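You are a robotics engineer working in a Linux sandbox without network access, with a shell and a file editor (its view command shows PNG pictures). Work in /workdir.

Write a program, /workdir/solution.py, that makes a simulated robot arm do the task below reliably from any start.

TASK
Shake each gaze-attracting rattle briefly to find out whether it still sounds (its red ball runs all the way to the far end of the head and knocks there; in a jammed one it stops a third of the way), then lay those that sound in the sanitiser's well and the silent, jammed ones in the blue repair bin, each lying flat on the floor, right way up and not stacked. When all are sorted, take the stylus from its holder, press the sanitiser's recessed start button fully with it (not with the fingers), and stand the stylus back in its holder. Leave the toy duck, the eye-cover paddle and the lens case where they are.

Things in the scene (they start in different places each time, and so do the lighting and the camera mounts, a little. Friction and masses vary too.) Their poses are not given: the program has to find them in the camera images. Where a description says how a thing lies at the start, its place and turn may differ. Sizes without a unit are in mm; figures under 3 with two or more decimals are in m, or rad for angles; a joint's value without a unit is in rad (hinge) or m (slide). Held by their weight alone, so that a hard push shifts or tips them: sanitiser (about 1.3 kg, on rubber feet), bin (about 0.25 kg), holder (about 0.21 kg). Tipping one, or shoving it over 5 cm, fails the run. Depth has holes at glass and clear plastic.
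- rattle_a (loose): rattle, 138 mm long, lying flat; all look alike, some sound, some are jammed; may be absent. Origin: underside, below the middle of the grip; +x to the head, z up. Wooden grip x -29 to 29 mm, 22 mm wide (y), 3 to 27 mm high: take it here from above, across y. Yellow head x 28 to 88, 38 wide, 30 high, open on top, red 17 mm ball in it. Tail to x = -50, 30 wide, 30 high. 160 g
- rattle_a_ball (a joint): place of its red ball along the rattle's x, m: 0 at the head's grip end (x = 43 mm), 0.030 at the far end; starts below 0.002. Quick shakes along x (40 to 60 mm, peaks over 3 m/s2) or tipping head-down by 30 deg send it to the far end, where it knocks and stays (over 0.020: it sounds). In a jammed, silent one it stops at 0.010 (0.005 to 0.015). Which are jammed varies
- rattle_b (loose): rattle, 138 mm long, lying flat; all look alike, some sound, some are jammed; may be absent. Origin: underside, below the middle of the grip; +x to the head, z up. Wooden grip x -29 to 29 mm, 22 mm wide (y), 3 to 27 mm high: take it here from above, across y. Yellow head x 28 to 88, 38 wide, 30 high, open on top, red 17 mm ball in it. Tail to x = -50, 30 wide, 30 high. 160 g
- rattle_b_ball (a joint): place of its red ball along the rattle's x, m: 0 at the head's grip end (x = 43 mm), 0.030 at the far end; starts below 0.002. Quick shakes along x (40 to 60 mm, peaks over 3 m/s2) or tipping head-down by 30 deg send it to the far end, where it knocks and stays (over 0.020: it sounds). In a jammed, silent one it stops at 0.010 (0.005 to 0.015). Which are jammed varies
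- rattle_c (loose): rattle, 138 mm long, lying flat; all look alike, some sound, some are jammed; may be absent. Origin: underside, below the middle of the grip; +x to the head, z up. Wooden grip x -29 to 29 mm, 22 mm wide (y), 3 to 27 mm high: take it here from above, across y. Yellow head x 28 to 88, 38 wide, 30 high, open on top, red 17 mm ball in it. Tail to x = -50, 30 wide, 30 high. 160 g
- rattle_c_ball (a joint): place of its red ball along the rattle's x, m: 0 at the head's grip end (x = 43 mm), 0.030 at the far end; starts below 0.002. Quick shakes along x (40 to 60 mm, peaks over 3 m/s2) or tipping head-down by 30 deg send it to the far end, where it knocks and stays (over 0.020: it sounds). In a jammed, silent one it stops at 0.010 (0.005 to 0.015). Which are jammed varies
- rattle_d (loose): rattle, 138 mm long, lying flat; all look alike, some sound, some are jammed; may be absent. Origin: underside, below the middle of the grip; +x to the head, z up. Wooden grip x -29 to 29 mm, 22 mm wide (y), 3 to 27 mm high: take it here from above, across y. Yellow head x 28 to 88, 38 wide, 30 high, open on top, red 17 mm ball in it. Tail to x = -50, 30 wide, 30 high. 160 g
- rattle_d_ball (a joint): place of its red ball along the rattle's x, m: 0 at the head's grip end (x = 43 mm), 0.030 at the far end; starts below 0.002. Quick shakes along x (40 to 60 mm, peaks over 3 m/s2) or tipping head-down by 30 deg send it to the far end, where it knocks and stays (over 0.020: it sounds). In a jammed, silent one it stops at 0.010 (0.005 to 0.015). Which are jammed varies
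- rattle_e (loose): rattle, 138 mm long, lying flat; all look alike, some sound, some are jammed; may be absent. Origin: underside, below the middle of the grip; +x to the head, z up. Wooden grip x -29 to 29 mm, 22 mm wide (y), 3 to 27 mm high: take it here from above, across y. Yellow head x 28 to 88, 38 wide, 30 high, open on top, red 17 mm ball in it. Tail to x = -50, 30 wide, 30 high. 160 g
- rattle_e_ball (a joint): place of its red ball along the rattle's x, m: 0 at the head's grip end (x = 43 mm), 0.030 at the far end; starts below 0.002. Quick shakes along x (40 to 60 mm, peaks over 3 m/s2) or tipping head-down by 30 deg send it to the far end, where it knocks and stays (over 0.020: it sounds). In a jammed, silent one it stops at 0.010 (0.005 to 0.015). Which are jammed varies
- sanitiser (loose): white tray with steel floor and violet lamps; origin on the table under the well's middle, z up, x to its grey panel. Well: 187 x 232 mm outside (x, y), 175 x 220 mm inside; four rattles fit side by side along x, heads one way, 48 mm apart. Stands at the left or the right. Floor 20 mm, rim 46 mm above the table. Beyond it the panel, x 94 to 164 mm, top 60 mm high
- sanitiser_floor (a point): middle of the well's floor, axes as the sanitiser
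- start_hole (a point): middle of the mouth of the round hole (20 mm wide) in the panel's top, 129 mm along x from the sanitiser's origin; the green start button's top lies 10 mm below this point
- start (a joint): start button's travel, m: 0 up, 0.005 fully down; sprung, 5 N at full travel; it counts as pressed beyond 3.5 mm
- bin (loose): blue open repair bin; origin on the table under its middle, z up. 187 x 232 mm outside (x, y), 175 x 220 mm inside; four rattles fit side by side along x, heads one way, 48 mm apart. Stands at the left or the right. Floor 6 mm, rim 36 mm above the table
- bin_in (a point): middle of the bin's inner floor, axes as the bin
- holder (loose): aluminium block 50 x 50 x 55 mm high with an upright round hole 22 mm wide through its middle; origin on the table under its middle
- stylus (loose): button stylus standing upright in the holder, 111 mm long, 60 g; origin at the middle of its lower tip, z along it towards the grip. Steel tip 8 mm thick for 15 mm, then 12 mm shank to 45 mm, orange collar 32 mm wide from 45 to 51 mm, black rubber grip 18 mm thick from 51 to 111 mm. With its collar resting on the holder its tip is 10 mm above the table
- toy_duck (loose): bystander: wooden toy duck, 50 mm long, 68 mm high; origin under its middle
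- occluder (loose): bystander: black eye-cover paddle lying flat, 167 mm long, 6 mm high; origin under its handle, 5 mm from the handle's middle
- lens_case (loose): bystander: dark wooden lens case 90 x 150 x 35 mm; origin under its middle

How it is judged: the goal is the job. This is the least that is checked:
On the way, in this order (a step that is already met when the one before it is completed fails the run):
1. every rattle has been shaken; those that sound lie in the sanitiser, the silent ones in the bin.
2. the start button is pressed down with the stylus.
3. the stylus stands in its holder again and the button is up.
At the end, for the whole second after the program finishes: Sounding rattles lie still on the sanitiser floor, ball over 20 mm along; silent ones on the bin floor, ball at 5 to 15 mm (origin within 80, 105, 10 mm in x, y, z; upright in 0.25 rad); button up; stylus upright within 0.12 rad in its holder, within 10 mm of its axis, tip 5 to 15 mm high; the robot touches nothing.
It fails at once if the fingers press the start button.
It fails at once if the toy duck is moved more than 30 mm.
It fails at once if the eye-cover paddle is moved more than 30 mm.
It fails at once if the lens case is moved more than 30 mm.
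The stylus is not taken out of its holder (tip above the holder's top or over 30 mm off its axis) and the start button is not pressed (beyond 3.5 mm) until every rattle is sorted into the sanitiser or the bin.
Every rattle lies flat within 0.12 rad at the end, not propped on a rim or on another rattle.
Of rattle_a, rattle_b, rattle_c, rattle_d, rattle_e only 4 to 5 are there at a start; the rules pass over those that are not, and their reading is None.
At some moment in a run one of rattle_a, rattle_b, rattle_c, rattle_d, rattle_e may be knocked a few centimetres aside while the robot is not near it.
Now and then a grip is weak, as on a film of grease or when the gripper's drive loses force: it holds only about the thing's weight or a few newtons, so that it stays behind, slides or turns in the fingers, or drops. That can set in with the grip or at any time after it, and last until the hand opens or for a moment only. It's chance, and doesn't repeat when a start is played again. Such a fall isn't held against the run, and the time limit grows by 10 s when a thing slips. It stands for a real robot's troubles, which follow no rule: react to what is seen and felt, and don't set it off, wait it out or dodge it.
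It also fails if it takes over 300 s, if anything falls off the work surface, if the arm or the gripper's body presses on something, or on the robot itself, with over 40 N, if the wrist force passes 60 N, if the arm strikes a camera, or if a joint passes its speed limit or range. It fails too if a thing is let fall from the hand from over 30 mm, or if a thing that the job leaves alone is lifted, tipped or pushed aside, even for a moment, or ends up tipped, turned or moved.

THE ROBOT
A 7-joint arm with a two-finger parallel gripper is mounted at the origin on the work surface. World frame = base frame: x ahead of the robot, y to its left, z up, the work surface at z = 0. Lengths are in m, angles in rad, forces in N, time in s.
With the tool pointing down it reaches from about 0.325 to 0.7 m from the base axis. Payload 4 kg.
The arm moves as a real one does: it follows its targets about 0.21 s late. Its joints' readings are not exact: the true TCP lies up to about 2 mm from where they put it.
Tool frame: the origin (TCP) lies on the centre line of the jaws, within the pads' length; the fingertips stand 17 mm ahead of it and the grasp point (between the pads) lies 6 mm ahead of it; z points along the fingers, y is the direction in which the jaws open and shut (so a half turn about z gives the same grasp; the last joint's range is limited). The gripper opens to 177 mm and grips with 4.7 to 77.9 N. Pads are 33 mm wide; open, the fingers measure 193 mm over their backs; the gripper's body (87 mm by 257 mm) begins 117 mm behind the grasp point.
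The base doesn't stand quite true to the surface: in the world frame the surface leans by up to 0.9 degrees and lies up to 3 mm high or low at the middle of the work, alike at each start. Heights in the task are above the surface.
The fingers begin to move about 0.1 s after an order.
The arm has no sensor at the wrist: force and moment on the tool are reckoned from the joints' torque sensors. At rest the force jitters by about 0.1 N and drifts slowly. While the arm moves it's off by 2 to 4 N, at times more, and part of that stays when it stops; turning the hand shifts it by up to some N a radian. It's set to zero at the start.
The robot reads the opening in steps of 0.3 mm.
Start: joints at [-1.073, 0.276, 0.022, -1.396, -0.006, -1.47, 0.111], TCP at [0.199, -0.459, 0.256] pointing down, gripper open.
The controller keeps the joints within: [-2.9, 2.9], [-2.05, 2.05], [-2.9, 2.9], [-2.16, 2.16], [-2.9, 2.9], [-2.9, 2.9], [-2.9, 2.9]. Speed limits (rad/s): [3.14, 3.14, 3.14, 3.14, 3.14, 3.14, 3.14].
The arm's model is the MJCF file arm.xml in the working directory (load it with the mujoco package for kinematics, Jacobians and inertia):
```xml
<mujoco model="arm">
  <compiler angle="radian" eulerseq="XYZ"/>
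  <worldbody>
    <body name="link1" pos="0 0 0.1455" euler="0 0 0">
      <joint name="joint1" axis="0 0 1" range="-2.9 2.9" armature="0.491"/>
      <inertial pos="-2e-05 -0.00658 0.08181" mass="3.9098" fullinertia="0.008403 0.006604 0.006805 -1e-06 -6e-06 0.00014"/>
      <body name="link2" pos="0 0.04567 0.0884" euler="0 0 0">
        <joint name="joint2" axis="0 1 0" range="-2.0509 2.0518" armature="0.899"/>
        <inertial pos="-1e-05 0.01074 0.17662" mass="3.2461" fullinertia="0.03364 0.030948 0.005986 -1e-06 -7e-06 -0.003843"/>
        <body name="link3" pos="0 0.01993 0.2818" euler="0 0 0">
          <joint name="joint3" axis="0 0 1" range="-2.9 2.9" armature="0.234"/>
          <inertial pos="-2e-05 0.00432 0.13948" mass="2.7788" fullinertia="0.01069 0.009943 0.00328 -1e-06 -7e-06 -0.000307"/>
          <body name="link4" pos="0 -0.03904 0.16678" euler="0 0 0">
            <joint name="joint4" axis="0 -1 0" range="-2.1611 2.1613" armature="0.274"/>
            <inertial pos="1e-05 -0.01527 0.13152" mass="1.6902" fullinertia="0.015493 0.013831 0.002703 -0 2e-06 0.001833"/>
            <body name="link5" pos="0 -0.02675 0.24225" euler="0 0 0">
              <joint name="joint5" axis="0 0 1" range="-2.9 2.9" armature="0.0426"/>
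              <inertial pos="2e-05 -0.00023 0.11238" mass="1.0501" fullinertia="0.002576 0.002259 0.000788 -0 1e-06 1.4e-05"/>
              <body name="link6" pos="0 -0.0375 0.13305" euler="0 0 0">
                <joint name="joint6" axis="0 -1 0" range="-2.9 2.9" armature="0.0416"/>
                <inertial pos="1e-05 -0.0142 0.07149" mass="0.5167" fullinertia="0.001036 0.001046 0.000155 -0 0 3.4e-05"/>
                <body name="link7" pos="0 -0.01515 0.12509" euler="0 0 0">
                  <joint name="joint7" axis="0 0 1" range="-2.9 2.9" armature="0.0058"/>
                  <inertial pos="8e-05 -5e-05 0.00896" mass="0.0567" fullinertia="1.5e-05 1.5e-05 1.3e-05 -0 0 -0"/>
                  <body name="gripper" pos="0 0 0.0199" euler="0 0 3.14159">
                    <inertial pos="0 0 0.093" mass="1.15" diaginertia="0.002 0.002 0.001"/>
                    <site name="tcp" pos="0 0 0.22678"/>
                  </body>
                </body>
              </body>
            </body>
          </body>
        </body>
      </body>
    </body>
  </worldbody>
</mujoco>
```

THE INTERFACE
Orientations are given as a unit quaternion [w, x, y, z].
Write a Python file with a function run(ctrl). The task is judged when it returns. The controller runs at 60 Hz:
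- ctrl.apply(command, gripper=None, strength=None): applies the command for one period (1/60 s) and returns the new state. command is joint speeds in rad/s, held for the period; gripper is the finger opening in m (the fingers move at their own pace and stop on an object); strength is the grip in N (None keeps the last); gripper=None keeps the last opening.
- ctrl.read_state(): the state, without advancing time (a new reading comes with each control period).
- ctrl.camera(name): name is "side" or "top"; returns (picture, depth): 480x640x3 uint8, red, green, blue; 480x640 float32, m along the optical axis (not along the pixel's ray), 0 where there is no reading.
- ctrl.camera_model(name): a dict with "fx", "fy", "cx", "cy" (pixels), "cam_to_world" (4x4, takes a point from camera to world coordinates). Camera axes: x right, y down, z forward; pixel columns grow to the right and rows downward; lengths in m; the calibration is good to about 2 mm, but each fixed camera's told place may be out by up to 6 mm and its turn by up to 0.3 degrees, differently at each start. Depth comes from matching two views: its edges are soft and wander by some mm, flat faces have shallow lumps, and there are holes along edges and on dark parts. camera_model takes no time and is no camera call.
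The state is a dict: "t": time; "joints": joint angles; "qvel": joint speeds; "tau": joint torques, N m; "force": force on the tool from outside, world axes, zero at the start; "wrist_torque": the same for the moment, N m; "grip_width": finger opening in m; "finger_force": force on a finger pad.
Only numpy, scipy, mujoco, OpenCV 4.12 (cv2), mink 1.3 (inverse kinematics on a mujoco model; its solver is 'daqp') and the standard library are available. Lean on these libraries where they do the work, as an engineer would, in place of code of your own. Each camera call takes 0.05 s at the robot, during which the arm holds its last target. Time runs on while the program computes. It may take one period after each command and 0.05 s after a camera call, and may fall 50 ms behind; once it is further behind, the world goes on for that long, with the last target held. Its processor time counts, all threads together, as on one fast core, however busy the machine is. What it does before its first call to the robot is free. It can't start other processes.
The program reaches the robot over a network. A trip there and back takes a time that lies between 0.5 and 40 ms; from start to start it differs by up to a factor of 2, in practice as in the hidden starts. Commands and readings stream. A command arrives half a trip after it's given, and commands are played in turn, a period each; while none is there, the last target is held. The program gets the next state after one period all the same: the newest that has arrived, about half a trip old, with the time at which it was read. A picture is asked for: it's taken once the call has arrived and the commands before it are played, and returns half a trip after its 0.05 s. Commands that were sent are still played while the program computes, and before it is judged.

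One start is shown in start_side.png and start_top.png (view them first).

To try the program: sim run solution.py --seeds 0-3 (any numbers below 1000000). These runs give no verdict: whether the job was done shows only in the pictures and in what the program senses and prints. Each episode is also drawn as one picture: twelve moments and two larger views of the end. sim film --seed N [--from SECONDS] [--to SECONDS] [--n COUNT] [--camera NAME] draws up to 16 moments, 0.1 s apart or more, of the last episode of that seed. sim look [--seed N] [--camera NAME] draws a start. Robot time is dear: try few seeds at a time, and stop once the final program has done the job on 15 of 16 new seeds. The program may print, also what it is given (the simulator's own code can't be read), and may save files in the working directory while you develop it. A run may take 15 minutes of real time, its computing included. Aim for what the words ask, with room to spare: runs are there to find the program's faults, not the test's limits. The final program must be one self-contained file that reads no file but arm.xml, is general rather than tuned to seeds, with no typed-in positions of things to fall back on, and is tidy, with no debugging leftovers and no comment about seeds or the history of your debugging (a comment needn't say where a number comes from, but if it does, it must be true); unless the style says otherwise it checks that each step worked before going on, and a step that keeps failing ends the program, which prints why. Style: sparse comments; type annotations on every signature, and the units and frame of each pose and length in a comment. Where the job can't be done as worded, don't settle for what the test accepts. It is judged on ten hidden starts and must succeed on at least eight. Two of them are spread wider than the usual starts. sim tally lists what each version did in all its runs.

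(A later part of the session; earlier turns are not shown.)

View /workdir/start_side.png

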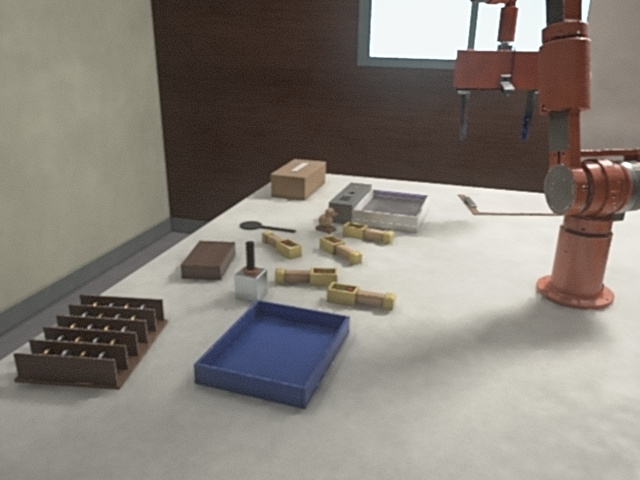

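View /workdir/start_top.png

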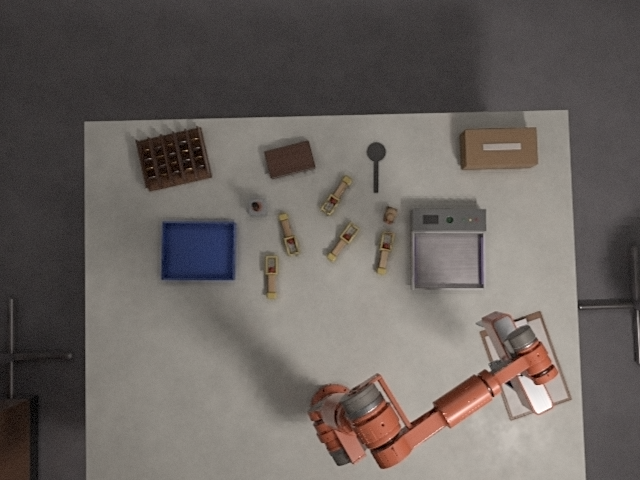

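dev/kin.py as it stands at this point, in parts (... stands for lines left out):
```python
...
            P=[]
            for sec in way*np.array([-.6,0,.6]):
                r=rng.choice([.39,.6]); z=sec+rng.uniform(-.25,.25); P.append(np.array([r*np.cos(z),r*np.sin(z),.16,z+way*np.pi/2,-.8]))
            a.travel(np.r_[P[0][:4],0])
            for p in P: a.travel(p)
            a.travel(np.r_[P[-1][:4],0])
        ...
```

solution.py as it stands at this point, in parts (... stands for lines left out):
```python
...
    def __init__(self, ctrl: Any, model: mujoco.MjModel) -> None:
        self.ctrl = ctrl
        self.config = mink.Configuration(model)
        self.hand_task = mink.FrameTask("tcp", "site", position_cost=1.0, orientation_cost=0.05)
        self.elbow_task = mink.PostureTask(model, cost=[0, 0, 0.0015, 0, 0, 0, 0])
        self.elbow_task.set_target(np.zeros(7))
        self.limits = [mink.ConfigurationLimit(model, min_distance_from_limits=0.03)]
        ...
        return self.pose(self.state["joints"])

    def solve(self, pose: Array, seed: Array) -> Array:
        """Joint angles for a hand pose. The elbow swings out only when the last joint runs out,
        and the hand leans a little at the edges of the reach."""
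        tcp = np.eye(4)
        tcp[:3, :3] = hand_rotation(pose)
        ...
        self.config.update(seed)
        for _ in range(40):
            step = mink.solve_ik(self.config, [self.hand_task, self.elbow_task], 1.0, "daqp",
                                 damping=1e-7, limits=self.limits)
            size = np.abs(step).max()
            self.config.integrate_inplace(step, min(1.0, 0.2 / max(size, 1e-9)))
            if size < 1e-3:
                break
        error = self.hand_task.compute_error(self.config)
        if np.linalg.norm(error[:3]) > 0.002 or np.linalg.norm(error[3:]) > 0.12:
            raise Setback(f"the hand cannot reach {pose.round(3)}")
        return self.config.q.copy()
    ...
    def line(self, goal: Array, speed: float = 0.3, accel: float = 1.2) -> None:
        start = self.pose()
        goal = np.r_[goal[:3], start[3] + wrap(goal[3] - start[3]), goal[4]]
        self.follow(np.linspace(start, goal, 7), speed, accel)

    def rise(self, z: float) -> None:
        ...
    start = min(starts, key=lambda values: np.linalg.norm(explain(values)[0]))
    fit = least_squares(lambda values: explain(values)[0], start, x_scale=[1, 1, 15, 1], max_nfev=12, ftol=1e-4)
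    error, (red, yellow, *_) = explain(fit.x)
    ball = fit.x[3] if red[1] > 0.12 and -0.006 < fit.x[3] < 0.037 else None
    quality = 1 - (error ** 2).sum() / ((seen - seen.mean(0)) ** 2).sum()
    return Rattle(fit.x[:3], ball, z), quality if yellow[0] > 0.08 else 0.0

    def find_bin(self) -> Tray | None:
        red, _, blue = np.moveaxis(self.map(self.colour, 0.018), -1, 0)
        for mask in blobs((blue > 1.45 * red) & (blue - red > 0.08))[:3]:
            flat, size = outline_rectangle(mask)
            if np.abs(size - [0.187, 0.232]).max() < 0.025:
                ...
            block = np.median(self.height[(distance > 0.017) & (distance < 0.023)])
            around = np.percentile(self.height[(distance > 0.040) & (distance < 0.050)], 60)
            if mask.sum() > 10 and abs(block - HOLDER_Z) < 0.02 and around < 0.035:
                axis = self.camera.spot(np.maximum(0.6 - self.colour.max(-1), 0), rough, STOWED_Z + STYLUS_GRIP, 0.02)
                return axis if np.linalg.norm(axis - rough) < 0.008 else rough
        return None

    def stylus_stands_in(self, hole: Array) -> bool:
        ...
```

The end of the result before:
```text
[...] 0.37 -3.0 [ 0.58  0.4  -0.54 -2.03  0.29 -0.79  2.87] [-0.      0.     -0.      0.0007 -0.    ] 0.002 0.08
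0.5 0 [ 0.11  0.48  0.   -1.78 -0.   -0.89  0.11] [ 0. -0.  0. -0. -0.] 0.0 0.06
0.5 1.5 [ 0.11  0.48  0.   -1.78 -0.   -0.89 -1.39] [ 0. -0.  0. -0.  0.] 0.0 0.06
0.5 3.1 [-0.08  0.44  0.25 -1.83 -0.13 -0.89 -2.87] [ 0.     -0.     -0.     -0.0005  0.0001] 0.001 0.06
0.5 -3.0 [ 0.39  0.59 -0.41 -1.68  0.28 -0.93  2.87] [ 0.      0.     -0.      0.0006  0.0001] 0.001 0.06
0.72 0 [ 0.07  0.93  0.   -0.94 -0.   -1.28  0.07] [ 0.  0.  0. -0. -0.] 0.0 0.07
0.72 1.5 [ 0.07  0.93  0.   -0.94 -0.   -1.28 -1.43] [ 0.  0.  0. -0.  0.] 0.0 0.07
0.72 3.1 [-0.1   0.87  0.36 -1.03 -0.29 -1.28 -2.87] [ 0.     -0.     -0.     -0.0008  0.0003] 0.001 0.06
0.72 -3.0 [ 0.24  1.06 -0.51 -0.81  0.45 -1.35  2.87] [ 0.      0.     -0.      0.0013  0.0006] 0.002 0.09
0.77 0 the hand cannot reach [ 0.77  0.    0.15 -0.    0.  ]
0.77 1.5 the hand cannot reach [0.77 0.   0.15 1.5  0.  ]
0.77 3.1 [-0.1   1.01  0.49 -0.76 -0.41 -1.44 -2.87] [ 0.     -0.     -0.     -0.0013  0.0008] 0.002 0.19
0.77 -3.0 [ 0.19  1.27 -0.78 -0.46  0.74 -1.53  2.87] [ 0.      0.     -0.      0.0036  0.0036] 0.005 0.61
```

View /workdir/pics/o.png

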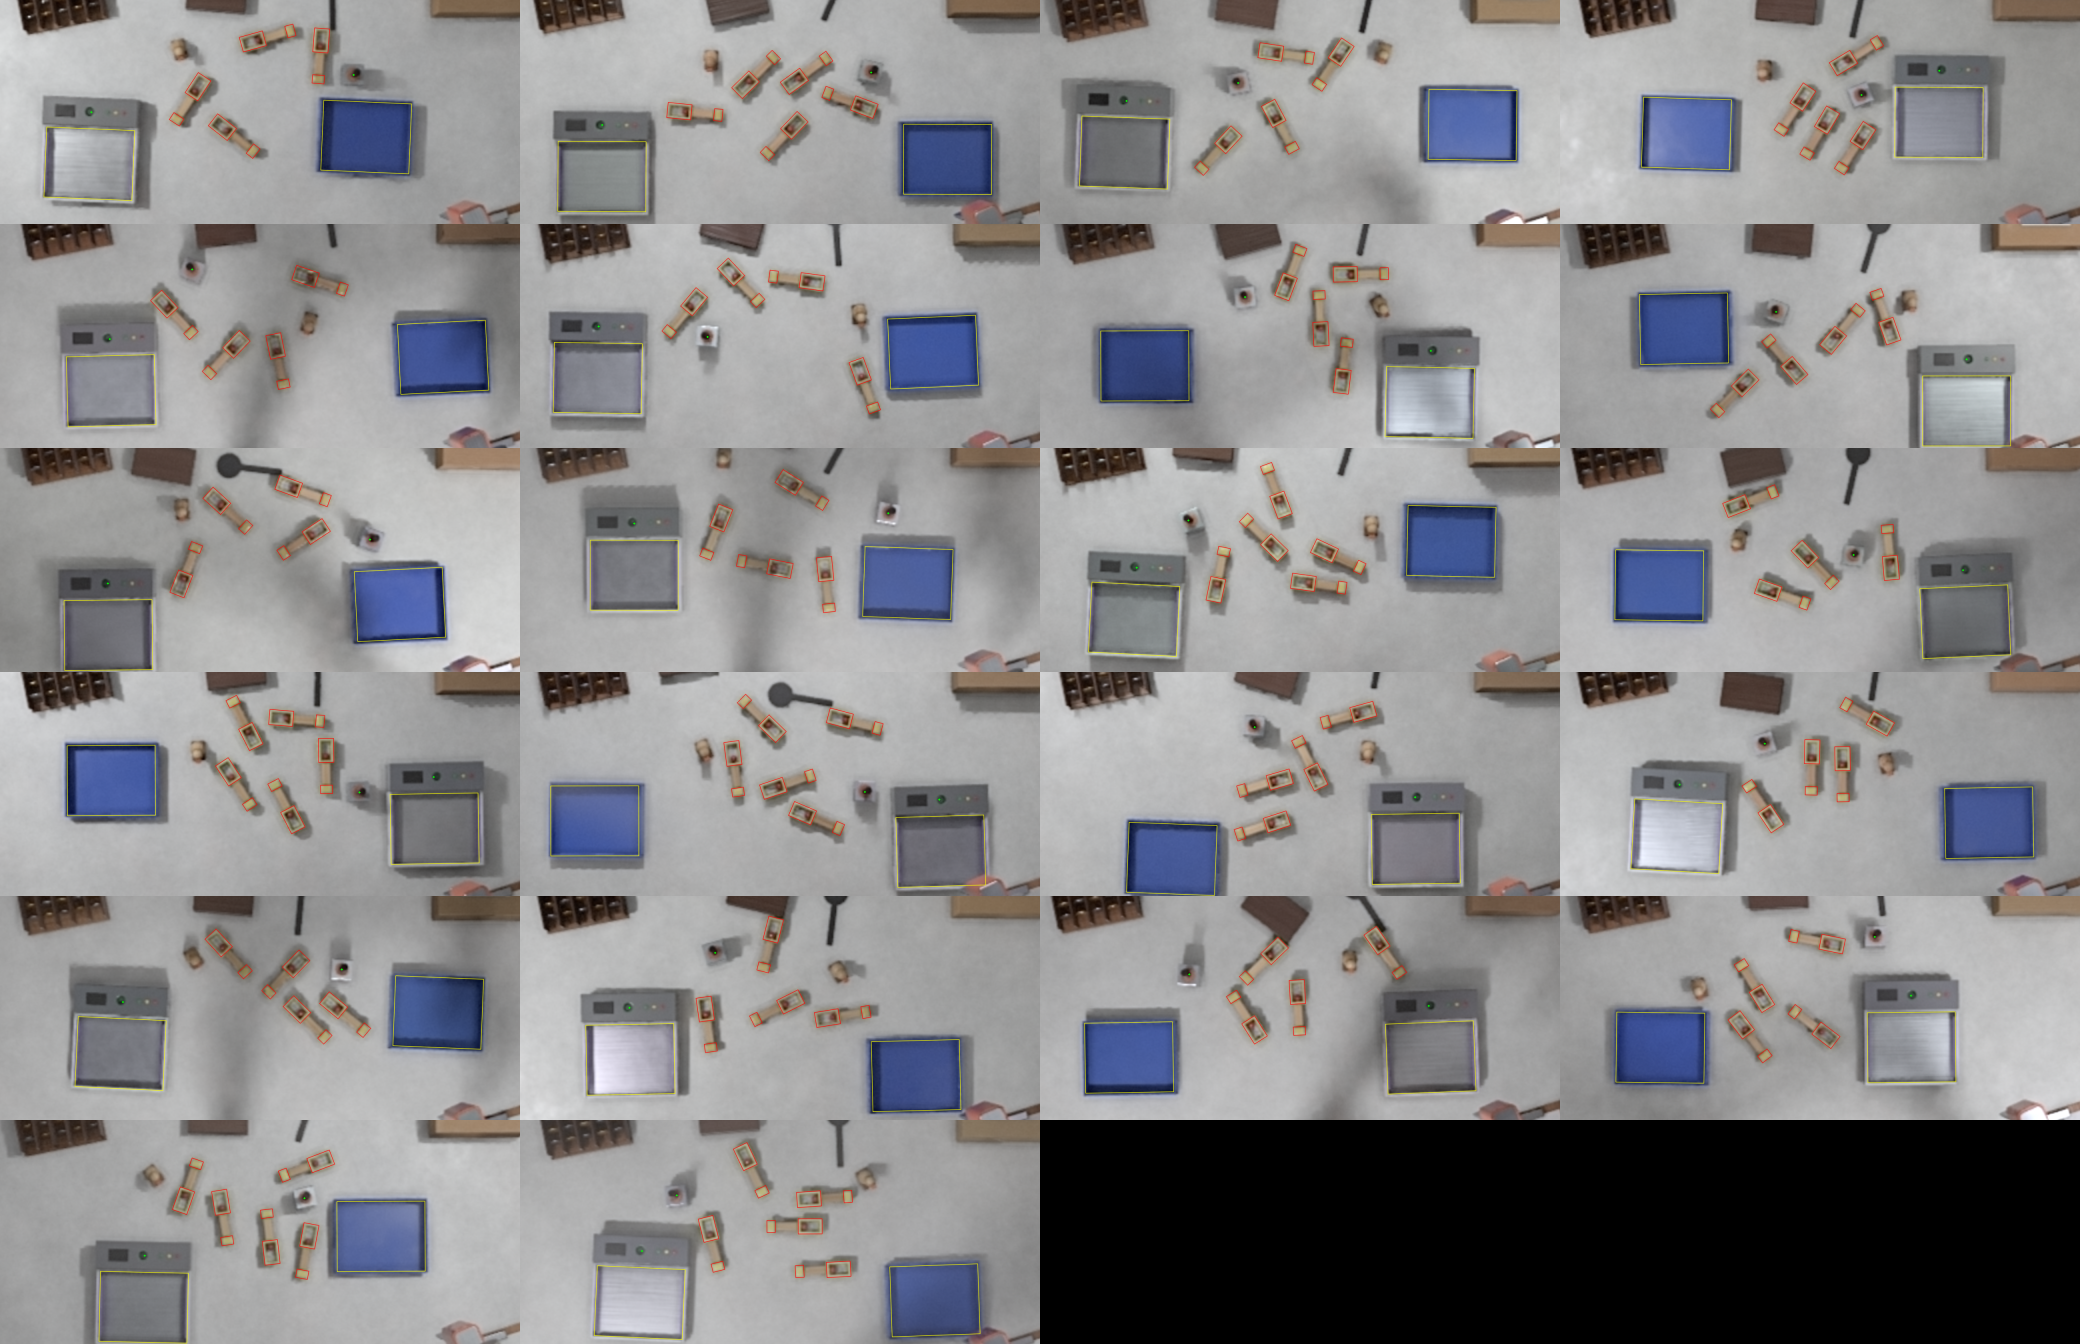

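```bash
cd /workdir; python - <<'E'
s=open('solution.py').read()
def rep(a,b):
    global s
    assert a in s,a
    s=s.replace(a,b)
rep("orientation_cost=0.05","orientation_cost=0.3"); rep("0, 0, 0.0015, 0","0, 0, 0.002, 0"); rep("np.linalg.norm(error[3:]) > 0.12","np.linalg.norm(error[3:]) > 0.03"); rep("damping=1e-7","damping=5e-7")
rep('''        """Joint angles for a hand pose. The elbow swings out only when the last joint runs out,
        and the hand leans a little at the edges of the reach."""''','''        """Joint angles near seed for a hand pose; the elbow swings out only when a joint runs out."""''')
rep('''        if np.linalg.norm(error[:3]) > 0.002 or np.linalg.norm(error[3:]) > 0.03:
''','''        jump = np.abs(self.config.q - seed).max()
        if np.linalg.norm(error[:3]) > 0.002 or np.linalg.norm(error[3:]) > 0.03 or jump > 0.8:
''')
rep('''                axis = self.camera.spot(np.maximum(0.6 - self.colour.max(-1), 0), rough, STOWED_Z + STYLUS_GRIP, 0.02)
                return axis if np.linalg.norm(axis - rough) < 0.008 else rough
''','''                return self.camera.spot(np.maximum(0.6 - self.colour.max(-1), 0), rough, STOWED_Z + STYLUS_GRIP, 0.02)
''')
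rep("(blue > 1.45 * red) & (blue - red > 0.08)","(blue > 1.3 * red) & (blue - red > 0.1)"); rep("red[1] > 0.12","red[1] > 0.09")
rep("np.linspace(start, goal, 7)","np.linspace(start, goal, 9)")
open('solution.py','w').write(s)
E
python dev/t.py | tail -52 | cut -c1-150 | awk 'NR<=22{print $0;next}{print}' | sed 's/ r \[[^]]*\]//'; sed -i 's/a.travel(np.r_\[P\[0\]\[:4\],0\])/a.travel(np.r_[P[0][:4],0]); a.line(P[0])/; /P\[-1\]/d' dev/kin.py; python dev/kin.py; echo; sed -n 1,720p solution.py
```

```text
4 [140. 135. 134.] [0.26 0.39 0.03 0.97] sty 82 0.111 0.71 [-0.04, -0.01] False
4 [136. 134. 128.] [ 0.25  0.26 -0.    0.97] sty 71 0.108 0.7 [-0.01, -0.03] False
4 [144. 142. 137.] [ 0.18  0.24 -0.01  0.96] sty 82 0.114 0.64 [0.03, 0.05] False
4 [132. 129. 124.] [0.29 0.34 0.   0.97] sty 92 0.113 0.71 [-0.02, 0.04] False
4 [140. 132. 131.] [0.28 0.34 0.02 0.96] sty 93 0.112 0.59 [-0.02, 0.01] False
4 [138. 134. 132.] [0.27 0.29 0.01 0.97] sty 63 0.108 0.6 [0.0, 0.02] False
4 [143. 138. 132.] [ 0.25  0.2  -0.01  0.97] sty 67 0.11 0.6 [0.01, 0.05] False
4 [143. 139. 136.] [0.19 0.23 0.01 0.96] sty 63 0.106 0.72 [-0.0, -0.04] False
5 [132. 122. 120.] [0.33 0.4  0.05 0.96] sty 69 0.111 0.65 [-0.05, -0.02] False
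4 [149. 145. 142.] [0.29 0.38 0.07 0.97] sty 83 0.112 0.62 [0.04, -0.01] False
5 [135. 130. 126.] [0.23 0.41 0.02 0.97] sty 76 0.11 0.7 [0.02, 0.01] False
5 [134. 131. 124.] [0.23 0.3  0.   0.96] sty 61 0.106 0.63 [0.03, -0.0] False
4 [131. 127. 121.] [0.28 0.23 0.02 0.95] sty 93 0.115 0.57 [0.01, -0.04] False
4 [144. 138. 132.] [0.29 0.38 0.03 0.97] sty 81 0.109 0.63 [-0.05, 0.02] False
4 [151. 142. 140.] [0.23 0.26 0.03 0.96] sty 71 0.109 0.64 [-0.05, -0.04] False
4 [138. 136. 132.] [0.24 0.24 0.01 0.95] sty 63 0.111 0.65 [0.02, 0.02] False
4 [146. 141. 133.] [ 0.26  0.28 -0.01  0.96] sty 50 0.107 0.62 [0.04, 0.01] False
4 [140. 135. 129.] [0.24 0.28 0.   0.96] sty 81 0.112 0.6 [0.01, -0.02] False
5 [138. 132. 129.] [0.2  0.38 0.03 0.97] sty 68 0.109 0.55 [-0.02, 0.0] False
5 [145. 139. 133.] [0.21 0.37 0.03 0.97] sty 87 0.115 0.59 [-0.04, 0.04] False
[[1.   0.01 0.25 0.22 0.94]
 [1.   0.01 0.28 0.24 0.98]
 [1.   0.02 0.24 0.22 0.94]] [0.     0.1906 0.2857 0.0177 0.8114]
[] [0.     0.1701 0.2529 0.0174 0.8132]
0.32 0 [ 0.78  0.37 -0.73 -2.13  0.36 -0.76 -0.18] [0.     0.     0.     0.     0.0002] 0.0 0.23
0.32 1.5 [ 0.78  0.37 -0.73 -2.13  0.36 -0.76 -1.68] [ 0.  0.  0.  0. -0.] 0.0 0.23
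0.32 3.1 the hand cannot reach [ 0.32  -0.     0.126 -3.183  0.   ]
0.32 -3.0 the hand cannot reach [ 0.32  -0.     0.127 -3.    -0.002]
0.335 0 [ 0.61  0.31 -0.52 -2.13  0.23 -0.75 -0.06] [0.     0.     0.     0.     0.0001] 0.0 0.21
0.335 1.5 [ 0.61  0.31 -0.52 -2.13  0.23 -0.75 -1.56] [ 0.  0.  0.  0. -0.] 0.0 0.21
0.335 3.1 [ 0.83  0.47 -0.84 -2.07  0.49 -0.81  2.87] [ 0. -0. -0.  0. -0.] 0.0 0.1
0.335 -3.0 [ 0.69  0.36 -0.62 -2.11  0.3  -0.76  2.87] [ 0. -0. -0.  0. -0.] 0.0 0.1
0.35 0 [ 0.43  0.28 -0.32 -2.13  0.13 -0.75  0.03] [0.     0.     0.     0.     0.0001] 0.0 0.18
0.35 1.5 [ 0.43  0.28 -0.32 -2.13  0.13 -0.75 -1.47] [ 0.  0.  0.  0. -0.] 0.0 0.18
0.35 3.1 [ 0.79  0.49 -0.81 -2.03  0.49 -0.82  2.87] [ 0. -0. -0.  0. -0.] 0.0 0.09
0.35 -3.0 [ 0.64  0.37 -0.59 -2.08  0.29 -0.77  2.87] [ 0. -0. -0.  0. -0.] 0.0 0.09
0.37 0 [ 0.19  0.25 -0.05 -2.13  0.02 -0.76  0.12] [0. 0. 0. 0. 0.] 0.0 0.07
0.37 1.5 [ 0.19  0.25 -0.05 -2.13  0.02 -0.76 -1.38] [ 0.  0.  0.  0. -0.] 0.0 0.07
0.37 3.1 [ 0.74  0.52 -0.78 -1.98  0.49 -0.84  2.87] [ 0. -0. -0.  0. -0.] 0.0 0.08
0.37 -3.0 [ 0.59  0.4  -0.55 -2.03  0.29 -0.79  2.87] [ 0. -0. -0.  0. -0.] 0.0 0.08
0.5 0 [ 0.11  0.48  0.   -1.78 -0.   -0.89  0.11] [ 0. -0.  0.  0. -0.] 0.0 0.06
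0.5 1.5 [ 0.11  0.48  0.   -1.78 -0.   -0.89 -1.39] [ 0. -0.  0.  0.  0.] 0.0 0.06
0.5 3.1 [-0.08  0.44  0.25 -1.83 -0.14 -0.89 -2.87] [-0.  0. -0. -0.  0.] 0.0 0.06
0.5 -3.0 [ 0.39  0.59 -0.41 -1.68  0.28 -0.93  2.87] [ 0. -0. -0.  0.  0.] 0.0 0.06
0.72 0 [ 0.07  0.93 -0.   -0.94  0.   -1.28  0.07] [ 0.  0.  0.  0. -0.] 0.0 0.07
0.72 1.5 [ 0.07  0.93 -0.   -0.94  0.   -1.28 -1.43] [ 0.  0.  0.  0. -0.] 0.0 0.07
0.72 3.1 [-0.1   0.87  0.37 -1.03 -0.29 -1.28 -2.87] [-0.  0. -0. -0.  0.] 0.0 0.06
0.72 -3.0 [ 0.25  1.07 -0.51 -0.81  0.46 -1.35  2.87] [-0.     -0.     -0.      0.0001  0.    ] 0.0 0.08
0.77 0 the hand cannot reach [ 0.77  0.    0.15 -0.    0.  ]
0.77 1.5 the hand cannot reach [0.77 0.   0.15 1.5  0.  ]
0.77 3.1 the hand cannot reach [0.77 0.   0.15 3.1  0.  ]
0.77 -3.0 the hand cannot reach [ 0.77  0.    0.15 -3.    0.  ]
12.6 12.7 12.4 12.8 12.4 12.5 13.0 12.8 12.4 12.7 12.4 12.6 12.2 12.9 12.7 13.1 12.3 12.8 12.4 12.2 12.5 12.4 12.5 12.2 12.7 12.5 12.8 12.8 12.6 12.4 
"""Shake and sort the rattles, then start the sanitiser with the stylus.

Lengths are in m, angles in rad, forces in N and times in s. Places and poses are in the table
frame unless a comment says otherwise: the base frame, leant and lifted so that the surface is z = 0.
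A hand pose is [x, y, z, yaw, pitch]: the point between the fingertips, the heading of the tool's x
and the turn about the jaws' axis (0: fingers straight down; positive: the tool's x dips).
A flat pose is [x, y, yaw] of a thing's own frame.
"""
from __future__ import annotations

from dataclasses import dataclass
from typing import Any

import cv2
import mink
import mujoco
import numpy as np
from scipy.interpolate import CubicSpline
from scipy.optimize import least_squares
from scipy.spatial.transform import Rotation
from scipy.special import ndtr

Array = np.ndarray
Box = tuple[float, float, float]  # x from, x to, half width in y; m, in the thing's own frame

DT = 1 / 60  # s
LEAD = 0.12  # s, offsets the smoothing part of the arm's lag
JOINT_SPEED = 1.7  # rad/s, peak in ordinary moves
FINGERTIP = 0.017  # m, along the tool's z from the TCP
PAD_HALF = 0.0165  # m, along the tool's x
FINGER_THICK = 0.008  # m, along the tool's y
SAFE_Z = 0.15  # m, fingertip height that clears everything on the table
REACH = (0.38, 0.72)  # m from the base axis, comfortable with the fingers down

HEAD: Box = (0.028, 0.088, 0.019)
CAVITY: Box = (0.032, 0.084, 0.015)
GRIP: Box = (-0.029, 0.028, 0.011)
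TAIL: Box = (-0.050, -0.029, 0.015)
RATTLE: Box = (-0.050, 0.088, 0.019)
MIDDLE = 0.019  # m along the rattle's x, halfway between its ends
BALL_HOME = 0.043  # m along the rattle's x
GRASP_Z = 0.007  # m, fingertips above the rattle's underside
RELEASE = 0.036  # m, opening that lets go of a rattle and fits between its neighbours
TEST_GAP = 0.016  # m, under a rattle while it is shaken
WELL: Box = (-0.0875, 0.0875, 0.110)
SLOTS = (0.024, -0.024, 0.072, -0.072)  # m along a tray's y
PANEL_Z = 0.060  # m
HOLE_X = 0.129  # m along the sanitiser's x
BUTTON_Z = 0.050  # m, top of the button when it is up
BUTTON_TRAVEL = 0.005  # m
HOLDER_Z = 0.055  # m
STOWED_Z = 0.010  # m, the stylus's tip in the holder
STYLUS_GRASP = 0.054  # m from the tip: fingertips just above the collar, which then backs up a press
STYLUS_GRIP = 0.081  # m from the tip to the middle of the rubber grip
STYLUS_CARRY_Z = 0.175  # m, fingertips; clear of the panel even if the stylus has slid down
LYING_STYLUS: Box = (-0.081, 0.030, 0.016)  # about the middle of its grip, x away from the tip
LYING_Z = 0.0125  # m, middle of the grip of a stylus that rests on its collar and its grip's end
LYING_SLOPE = 0.116  # rad, its tip up
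SEARCH = 0.006 * np.array([[0, 0], [1, 0], [-1, 0], [0, 1], [0, -1], [2, 0], [-2, 0]])  # m, tries round a hole

BLUR = 0.005  # m, of colour in the top camera's pictures
BALL_BLUR = 0.007  # m
CELL = 0.002  # m, cell of the maps; rows run along x, columns along y
MAP_ORIGIN = np.array([-0.1, -0.75])  # m
MAP_SHAPE = (480, 750)
MAP_XY = MAP_ORIGIN + CELL * np.moveaxis(np.indices(MAP_SHAPE), 0, -1)  # m
MAP_RADIUS = np.linalg.norm(MAP_XY, axis=-1)  # m from the base axis
MAP_AZIMUTH = np.arctan2(MAP_XY[..., 1], MAP_XY[..., 0])


class Setback(Exception):
    """A step went wrong in a way that another try may mend."""


class Failure(Exception):
    """The job cannot go on."""


# ---------------------------------------------------------------- geometry

def wrap(angle: Any) -> Any:
    return (angle + np.pi) % (2 * np.pi) - np.pi


def to_table(flat: Array, points: Any) -> Array:
    """Points (..., 2) in m, from the frame of a flat pose to the table frame."""
    c, s = np.cos(flat[2]), np.sin(flat[2])
    return np.asarray(points) @ np.array([[c, s], [-s, c]]) + flat[:2]


def to_local(flat: Array, points: Any) -> Array:
    """Points (..., 2) in m, from the table frame to the frame of a flat pose."""
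    c, s = np.cos(flat[2]), np.sin(flat[2])
    return (np.asarray(points) - flat[:2]) @ np.array([[c, -s], [s, c]])


def inside(points: Array, box: Box, margin: float = 0.0) -> Array:
    """Which points (m, the box's frame) lie in the box grown by margin (m)."""
    x, y = points[..., 0], points[..., 1]
    return (x >= box[0] - margin) & (x <= box[1] + margin) & (np.abs(y) <= box[2] + margin)


def box_points(box: Box, margin: float = 0.0, step: float = 0.005) -> Array:
    """A grid of points (m, the box's frame) that fills the box grown by margin (m)."""
    spans = ((box[0] - margin, box[1] + margin), (-box[2] - margin, box[2] + margin))
    axes = [np.linspace(a, b, int(np.ceil((b - a) / step)) + 1) for a, b in spans]
    return np.stack(np.meshgrid(*axes), -1).reshape(-1, 2)


def lookup(grid: Array, points: Array) -> Array:
    """Values of a map at points (..., 2) in m."""
    cell = np.clip(np.rint((points - MAP_ORIGIN) / CELL).astype(int), 0, np.array(MAP_SHAPE) - 1)
    return grid[cell[..., 0], cell[..., 1]]


def best_place(merit: Array, allowed: Array) -> Array:
    """The allowed place (m) on the map with the most merit."""
    return MAP_XY[allowed][merit[allowed].argmax()]


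def transform(matrix: Array, points: Array) -> Array:
    return points @ matrix[:3, :3].T + matrix[:3, 3]


def hand_pose(flat: Array, z: float, pitch: float = 0.0) -> Array:
    return np.array([flat[0], flat[1], z, flat[2], pitch])


def hand_pose_round_base(place: Array, z: float, turn: float, pitch: float = 0.0) -> Array:
    """Hand pose at a place (m) and height (m), its x turned by turn from straight away from the base."""
    return np.r_[place, z, np.arctan2(place[1], place[0]) + turn, pitch]


def hand_rotation(pose: Array) -> Array:
    return Rotation.from_euler("ZYX", [pose[3], pose[4], np.pi]).as_matrix()


def at_height(pose: Array, z: float) -> Array:
    return np.r_[pose[:2], z, pose[3:]]


def sweep(start: Array, goal: Array, bulge: float = 0.0) -> Array:
    """Hand poses along an arc round the base, pushed outwards by bulge (m) in its middle."""
    ends = []
    for pose in (start, goal):
        azimuth = np.arctan2(pose[1], pose[0])
        ends.append([np.hypot(*pose[:2]), azimuth, pose[2], pose[3] - azimuth, pose[4]])
    seam = np.interp(ends[1][0], [0.4, 0.6], [-0.09, 0.1])  # where turning the other way round gets easier
    ends[1][3] = wrap(ends[1][3] - seam) + seam
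    radius, azimuth, z, turn, pitch = np.linspace(*ends, 25).T
    limits = min(REACH[0], radius.min()), max(REACH[1], radius.max())
    radius = np.clip(radius + bulge * np.sin(np.linspace(0, np.pi, 25)), *limits)
    return np.c_[radius * np.cos(azimuth), radius * np.sin(azimuth), z, azimuth + turn, pitch]


def plane_frame(plane: Array) -> Array:
    """4x4 from a frame lying on the plane z = a x + b y + c (m, base frame) to the base frame."""
    frame = np.eye(4)
    frame[:3, :3] = Rotation.from_rotvec([plane[1], -plane[0], 0.0]).as_matrix()
    frame[2, 3] = plane[2]
    return frame


# ---------------------------------------------------------------- arm

class Arm:
    """Moves the hand through poses in the table frame and watches force and grip on the way."""

    def __init__(self, ctrl: Any, model: mujoco.MjModel) -> None:
        self.ctrl = ctrl
        self.config = mink.Configuration(model)
        self.hand_task = mink.FrameTask("tcp", "site", position_cost=1.0, orientation_cost=0.3)
        self.elbow_task = mink.PostureTask(model, cost=[0, 0, 0.002, 0, 0, 0, 0])
        self.elbow_task.set_target(np.zeros(7))
        self.limits = [mink.ConfigurationLimit(model, min_distance_from_limits=0.03)]
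        self.bounds = model.jnt_range[:, 1] - 0.01
        self.table_to_base = np.eye(4)
        self.state = ctrl.read_state()
        self.q = np.array(self.state["joints"])  # where the arm is meant to be
        self.sent = self.q.copy()  # the controller's target, which leads self.q
        self.opening: float | None = None  # m
        self.strength: float | None = None  # N
        self.held_width: float | None = None  # m, opening when the held thing was gripped

    def pose(self, q: Array | None = None) -> Array:
        """Hand pose at the joint angles q, by default the intended ones; its yaw is not wrapped."""
        q = self.q if q is None else q
        self.config.update(q)
        tcp = self.config.get_transform_frame_to_world("tcp", "site").as_matrix()
        tcp = np.linalg.solve(self.table_to_base, tcp)
        rough_yaw = q[0] + q[2] - q[6]
        yaw = rough_yaw + wrap(np.arctan2(tcp[0, 1], -tcp[1, 1]) - rough_yaw)
        pitch = np.arctan2(-tcp[2, 0], -tcp[2, 2])
        return np.r_[tcp[:3, 3] + FINGERTIP * tcp[:3, 2], yaw, pitch]

    def measured_pose(self) -> Array:
        return self.pose(self.state["joints"])

    def solve(self, pose: Array, seed: Array) -> Array:
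        """Joint angles near seed for a hand pose; the elbow swings out only when a joint runs out."""
        tcp = np.eye(4)
        tcp[:3, :3] = hand_rotation(pose)
        tcp[:3, 3] = pose[:3] - FINGERTIP * tcp[:3, 2]
        self.hand_task.set_target(mink.SE3.from_matrix(self.table_to_base @ tcp))
        self.config.update(seed)
        for _ in range(40):
            step = mink.solve_ik(self.config, [self.hand_task, self.elbow_task], 1.0, "daqp",
                                 damping=5e-7, limits=self.limits)
            size = np.abs(step).max()
            self.config.integrate_inplace(step, min(1.0, 0.2 / max(size, 1e-9)))
            if size < 1e-3:
                break
        error = self.hand_task.compute_error(self.config)
        jump = np.abs(self.config.q - seed).max()
        if np.linalg.norm(error[:3]) > 0.002 or np.linalg.norm(error[3:]) > 0.03 or jump > 0.8:
            raise Setback(f"the hand cannot reach {pose.round(3)}")
        return self.config.q.copy()

    def plan(self, poses: Array) -> Array:
        """Joint path from the present angles along hand poses that begin at the present one."""
        path = [self.q]
        for pose in poses[1:]:
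            path.append(self.solve(pose, path[-1]))
        return np.array(path)

    def step(self, q: Array) -> None:
        target = np.clip(q + LEAD * (q - self.q) / DT, -self.bounds, self.bounds)
        speed = np.clip((target - self.sent) / DT, -2.8, 2.8)
        self.state = self.ctrl.apply(speed, gripper=self.opening, strength=self.strength)
        self.sent = self.sent + speed * DT
        self.q = q

    def wait(self, seconds: float) -> None:
        for _ in range(round(seconds / DT)):
            self.step(self.q)

    def settle(self) -> None:
        goal = self.pose()[:3]
        for _ in range(30):
            self.step(self.q)
            if np.linalg.norm(self.measured_pose()[:3] - goal) < 0.001 and np.abs(self.state["qvel"]).max() < 0.03:
                break

    def resync(self) -> None:
        """Takes the readings of the freely resting arm as the controller's target."""
< truncated lines 299-496 >
...)


# ---------------------------------------------------------------- scene

@dataclass
class Tray:
    name: str
    flat: Array  # flat pose of the well's middle
    floor: float  # m


@dataclass
class Rattle:
    flat: Array
    ball: float | None  # m along its run; None if no ball shows, as on one that has rolled over
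    z: float = 0.0  # m, its underside below the grip
    pitch: float = 0.0  # rad, positive head down
    propped: bool = False
    tray: Tray | None = None

    def body(self) -> Array:
        """Points (m) that fill its outline."""
        return to_table(self.flat, box_points(RATTLE))


def soft_box(points: Array, box: Box) -> Array:
    x, y = points[..., 0], points[..., 1]
    return ((ndtr((x - box[0]) / BLUR) - ndtr((x - box[1]) / BLUR))
            * (ndtr((y + box[2]) / BLUR) - ndtr((y - box[2]) / BLUR)))


def soft_ball(points: Array, ball: float) -> Array:
    return np.exp(-((points - [BALL_HOME + ball, 0]) ** 2).sum(-1) / (2 * BALL_BLUR ** 2))


def rattle_parts(points: Array) -> tuple[Array, Array, Array]:
    """Blurred cover by yellow, by wood and by the head's cavity at points (m, rattle frame)."""
    cavity = soft_box(points, CAVITY)
    return soft_box(points, HEAD) - cavity + 0.7 * soft_box(points, TAIL), soft_box(points, GRIP), cavity


def fit_rattle(camera: Camera, tint: Array, guess: Array, z: float) -> tuple[Rattle, float]:
    """Fits a rattle whose underside is at z (m) to a chroma picture; also returns the share of the
    picture it explains."""
    local = np.stack(np.meshgrid(np.arange(-0.057, 0.098, 0.003),
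                                 np.arange(-0.024, 0.025, 0.003), indexing="ij"), -1)
    points = to_table(guess, local)
    seen = camera.sample(tint, points, z + 0.024).reshape(-1, 2).astype(float)
    points = points.reshape(-1, 2)

    def explain(values: Array) -> tuple[Array, Array]:
        local = to_local(values[:3], points)
        basis = np.stack([soft_ball(local, values[3]), *rattle_parts(local), np.ones(len(local))], -1)
        tints = np.linalg.solve(basis.T @ basis + 0.02 * np.eye(5), basis.T @ seen)
        return (basis @ tints - seen).ravel(), tints

    starts = [np.r_[guess, ball] for ball in (0.0, 0.01, 0.02, 0.03)]
    start = min(starts, key=lambda values: np.linalg.norm(explain(values)[0]))
    fit = least_squares(lambda values: explain(values)[0], start, x_scale=[1, 1, 15, 1], max_nfev=12, ftol=1e-4)
    error, (red, yellow, *_) = explain(fit.x)
    ball = fit.x[3] if red[1] > 0.09 and -0.006 < fit.x[3] < 0.037 else None
    quality = 1 - (error ** 2).sum() / ((seen - seen.mean(0)) ** 2).sum()
    return Rattle(fit.x[:3], ball, z), quality if yellow[0] > 0.08 else 0.0


def blobs(mask: Array) -> list[Array]:
    """Connected parts of a map mask, largest first."""
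    count, labels, stats, _ = cv2.connectedComponentsWithStats(mask.astype(np.uint8))
    order = 1 + np.argsort(-stats[1:count, cv2.CC_STAT_AREA])
    return [labels == label for label in order[:40]]


def outline_rectangle(mask: Array) -> tuple[Array, Array]:
    """Flat pose, with x along the shorter side and away from the robot, and size (m) of a map region."""
    contours, _ = cv2.findContours(mask.astype(np.uint8), cv2.RETR_EXTERNAL, cv2.CHAIN_APPROX_NONE)
    edge = MAP_ORIGIN + CELL * max(contours, key=len)[:, 0, ::-1]
    centre, size, degrees = cv2.minAreaRect(edge.astype(np.float32))
    yaw = wrap(2 * np.radians(degrees + 90 * (size[0] > size[1]))) / 2
    fit = least_squares(lambda values: (np.abs(to_local(values[:3], edge)) - values[3:] / 2).max(-1),
                        np.r_[centre, yaw, sorted(size)], loss="cauchy", f_scale=0.002, max_nfev=20)
    return fit.x[:3], fit.x[3:]


class Scene:
    """One look from above: maps of height and of obstacles, and the things found in them."""

    def __init__(self, camera: Camera, colour: Array, depth: Array) -> None:
        self.camera, self.colour, self.tint = camera, colour, chroma(colour)
        cloud = camera.cloud(cv2.medianBlur(depth, 3))
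        self.elevation = (cloud[..., 2] * (depth > 0)).astype(np.float32)  # m, for each pixel
        self.overhead = cv2.dilate((self.elevation > 0.14).astype(np.uint8), np.ones((7, 7))) > 0
        points = cloud[(depth > 0) & ~self.overhead]
        cells = np.rint((points[:, :2] - MAP_ORIGIN) / CELL).astype(int)
        on_map = ((cells >= 0) & (cells < MAP_SHAPE)).all(1)
        height = np.full(MAP_SHAPE, -1, np.float32)
        np.maximum.at(height, tuple(cells[on_map].T), points[on_map, 2])
        height = np.where(height > -1, height, cv2.dilate(height, np.ones((3, 3))))
        self.height = np.maximum(height, 0)
        dark = self.map(colour, 0.005).max(-1) < 0.40
        self.obstacles = np.maximum(np.where(self.height > 0.012, self.height + 0.004, 0), 0.013 * dark)

    def map(self, image: Array, z: float) -> Array:
        return self.camera.sample(image, MAP_XY, z)

    def find_bin(self) -> Tray | None:
        red, _, blue = np.moveaxis(self.map(self.colour, 0.018), -1, 0)
        for mask in blobs((blue > 1.3 * red) & (blue - red > 0.1))[:3]:
            flat, size = outline_rectangle(mask)
            if np.abs(size - [0.187, 0.232]).max() < 0.025:
                return Tray("bin", flat, 0.006)
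        return None

    def find_sanitiser(self) -> tuple[Tray, Array] | None:
        """The sanitiser's well and the middle (m) of its button hole."""
        green = np.maximum(self.colour[..., 1] - self.colour[..., [0, 2]].max(-1), 0)
        panels = cv2.morphologyEx((self.height > 0.048).astype(np.uint8), cv2.MORPH_OPEN, np.ones((9, 9)))
        for mask in blobs(panels)[:8]:
            flat, size = outline_rectangle(mask)
            if not (0.05 < size[0] < 0.095 and 0.2 < size[1] < 0.26):
                continue
            button = self.camera.spot(green, flat[:2], PANEL_Z - 0.007, 0.018)
            if self.camera.sample(green, button[None, None], PANEL_Z - 0.007)[0, 0] < 0.03:
                continue
            hole = self.camera.spot(np.maximum(self.panel_shade(flat) - self.colour[..., 0], 0), button, PANEL_Z, 0.016)
            beside = [lookup(self.height, to_table(flat, box_points((x - 0.07, x + 0.07, 0.1)))).mean() for x in (-HOLE_X, HOLE_X)]
            flat[2] += np.pi * (beside[1] > beside[0])
            yaw = max(flat[2] + np.arange(-0.12, 0.12, 0.004), key=lambda yaw: self.edge_contrast(np.r_[hole, yaw]))
            return Tray("sanitiser", np.r_[to_table(np.r_[hole, yaw], [-HOLE_X, 0]), yaw], 0.020), hole
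        return None

    def edge_contrast(self, hole: Array) -> float:
        """How sharply the sanitiser's long edges show, were its button hole at this flat pose."""
        contrast = 0.0
        for x, z in ((0.164, PANEL_Z), (0.094, PANEL_Z), (-0.0935, 0.046)):  # m, sanitiser frame
            strip = np.stack(np.meshgrid(x - HOLE_X + np.arange(-0.008, 0.009, 0.002), np.linspace(-0.11, 0.11, 45)), -1)
            profile = self.camera.sample(self.colour, to_table(hole, strip), z).mean((0, 2))
            contrast += (np.diff(profile) ** 2).sum()
        return contrast

    def panel_shade(self, flat: Array) -> float:
        points = to_table(flat, box_points((-0.025, 0.025, 0.025)))
        return float(np.median(self.camera.sample(self.colour, points[None], PANEL_Z)[..., 0]))

    def stylus_in_holder(self) -> Array | None:
        """Axis (m) of the stylus, if it stands in the holder."""
        for mask in blobs(cv2.blur(self.height, (3, 3)) > 0.088):
            rough = MAP_XY[mask].mean(0)
            distance = np.linalg.norm(MAP_XY - rough, axis=-1)
            block = np.median(self.height[(distance > 0.017) & (distance < 0.023)])
            around = np.percentile(self.height[(distance > 0.040) & (distance < 0.050)], 60)
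            if mask.sum() > 10 and abs(block - HOLDER_Z) < 0.02 and around < 0.035:
                return self.camera.spot(np.maximum(0.6 - self.colour.max(-1), 0), rough, STOWED_Z + STYLUS_GRIP, 0.02)
        return None

    def stylus_stands_in(self, hole: Array) -> bool:
        """Whether the stylus has been left standing on the button in the hole (m)."""
        near = hole + box_points((-0.012, 0.012, 0.012), step=CELL)
        return bool(self.camera.sample(self.elevation, near[None], 0.16).max() > 0.135)

    def fallen_stylus(self, before: Scene) -> tuple[Array, float]:
        """Flat pose (x away from the tip) and height (m) of the middle of a lying stylus's grip:
        something dark with an orange end that was not there at an earlier look."""
        reddened = cv2.blur(self.tint[..., 1] - np.maximum(before.tint[..., 1], 0), (3, 3))
        shade = self.colour.max(-1)
        darkened = (shade < 0.6 * before.colour.max(-1)) & ~self.overhead
        for black in (0.3, 0.22, 0.42):
            for mask in blobs(self.map((darkened & (shade < black)).astype(np.float32), LYING_Z) > 0.5)[:8]:
                if not 80 < mask.sum() < 500:
                    continue
                middle = MAP_XY[mask].mean(0)
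                axis = np.linalg.svd(MAP_XY[mask] - middle, full_matrices=False)[2][0]
                reach = np.linspace(0.02, 0.04, 9)[:, None] * axis
                collar = self.camera.sample(reddened, middle + np.array([-reach, reach]), LYING_Z).max(1)
                if collar.max() > 0.08:
                    axis = axis if collar[0] > collar[1] else -axis
                    z = max(np.percentile(self.map(self.elevation, LYING_Z)[mask], 70) - 0.008, LYING_Z)
                    return np.r_[self.camera.slide(np.r_[middle, LYING_Z], z), np.arctan2(axis[1], axis[0])], z
        raise Setback("the stylus is not to be seen")

    def rattle_guesses(self, trays: list[Tray]) -> list[Array]:
        """Rough flat poses where a yellow head, a wooden grip and a yellow tail line up, best first."""
        grid = MAP_XY[::2, ::2]
        tint = self.camera.sample(self.tint * ~self.overhead[..., None], grid, 0.03)
        for tray in trays:
            well = inside(to_local(tray.flat, grid), WELL)
            tint[well] -= 0.7 * np.minimum(np.percentile(tint[well], 25, axis=0), 0)
        yellow = cv2.blur(tint[..., 0], (3, 3))
        wood = cv2.blur(tint[..., 1] - 0.5 * tint[..., 0], (3, 3))
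        cells = np.argwhere(wood > 0.05)
        places = grid[tuple(cells.T)]
        yaws = np.linspace(-np.pi, np.pi, 48, endpoint=False)

        def along(image: Array, points: list[list[float]]) -> Array:
            offsets = np.array([to_table(np.array([0, 0, yaw]), points) for yaw in yaws])
            at = np.rint(cells[:, None, None] + offsets / (2 * CELL)).astype(int)
            at = np.clip(at, 0, np.array(image.shape) - 1)
            return np.maximum(image[at[..., 0], at[..., 1]], 0)

        head = along(yellow, [[0.055, 0.015], [0.055, -0.015], [0.075, 0.015], [0.075, -0.015], [0.084, 0]])
        tail = along(yellow, [[-0.039, 0]])[..., 0]
        grip = along(wood, [[-0.018, 0], [0, 0], [0.018, 0]]).min(-1)
        scores = np.cbrt(np.sqrt(head.mean(-1) * head.min(-1)) * tail * grip)
        guesses: list[Array] = []
        while len(guesses) < 12 and scores.max(initial=0) > 0.05:
            place, yaw = np.unravel_index(scores.argmax(), scores.shape)
            guesses.append(np.r_[places[place], yaws[yaw]])
            scores[np.linalg.norm(places - places[place], axis=1) < 0.022] = 0
        return guesses

    def find_rattles(self, trays: list[Tray]) -> list[Rattle]:
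        rattles: list[Rattle] = []
        for guess in self.rattle_guesses(trays):
            if any(inside(to_local(other.flat, guess[:2]), RATTLE).any() for other in rattles):
                continue
            middle = to_table(guess, [MIDDLE, 0])
            tray = next((tray for tray in trays if inside(to_local(tray.flat, middle), WELL, 0.006)), None)
            rattle, quality = fit_rattle(self.camera, self.tint, guess, tray.floor if tray else 0.0)
            if quality > 0.65:
                rattle.tray = tray
                rattles.append(rattle)
        for rattle in rattles:
            body = rattle.body()
            on_rim = any(inside(local, WELL, 0.003).any() and not inside(local, WELL, 0.004).all()
                         for local in (to_local(tray.flat, body) for tray in trays))
            crossed = any(inside(to_local(other.flat, body), RATTLE, -0.009).any()
                          for other in rattles if other is not rattle)
            self.measure_lie(rattle, on_rim or crossed)
        return rattles

    def measure_lie(self, rattle: Rattle, overlaps: bool) -> None:
        """Takes the height and pitch of a rattle that is propped on something from the depth."""
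        spine = box_points((-0.042, 0.022, 0.004), step=CELL)
        slope, top = np.polyfit(spine[:, 0], lookup(self.height, to_table(rattle.flat, spine)), 1)
        rattle.propped = overlaps or top - 0.027 > rattle.z + 0.012
        if rattle.propped and top - 0.027 > rattle.z + 0.004:
            rattle.z, rattle.pitch = top - 0.027, np.clip(-np.arctan(slope), -0.4, 0.4)
            rattle.flat = fit_rattle(self.camera, self.tint, rattle.flat, rattle.z)[0].flat

    def without(self, rattle: Rattle) -> Array:
        """The map of obstacle heights (m) once the rattle has been taken away."""
        local = to_local(rattle.flat, MAP_XY)
        own = inside(local, HEAD, 0.007) | inside(local, GRIP, 0.008) | inside(local, TAIL, 0.007)
        return np.where(own & (self.obstacles < rattle.z + 0.045), rattle.z, self.obstacles)


def clearance(obstacles: Array, z: float) -> Array:
    """Map of the distance (m) to the nearest obstacle higher than z (m)."""
    return CELL * cv2.distanceTransform((obstacles <= z).astype(np.uint8), cv2.DIST_L2, 5)


def verdict(ball: float | None) -> str | None:
    """The tray for a shaken rattle with its ball (m along the run) there; None if unclear."""
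    if ball is not None and 0.023 < ball < 0.036:
        return "sanitiser"
    if ball is not None and 0.005 < ball < 0.015:
        return "bin"
    return None


def is_sorted(rattle: Rattle) -> bool:
    return rattle.tray is not None and verdict(rattle.ball) == rattle.tray.name and not rattle.propped


def untidiness(rattle: Rattle) -> float:
    """How far (m) a rattle in a tray sticks out sideways from the slot that it fits best."""
    y = to_local(rattle.tray.flat, rattle.body())[:, 1]
    return min(np.abs(y - slot).max() for slot in SLOTS)


def free_slot(tray: Tray, others: list[Rattle]) -> Array | None:
    """Flat pose for one more rattle in the tray."""
    nudges = sorted(np.linspace(-0.024, 0.024, 13), key=abs)  # m
    for y in (slot + nudge for nudge in nudges for slot in SLOTS if abs(slot + nudge) < 0.078):
        flat = np.r_[to_table(tray.flat, [-MIDDLE, y]), tray.flat[2]]
        if not any(inside(to_local(flat, other.body()), RATTLE, 0.005).any() for other in others):
            return flat
    return None
```

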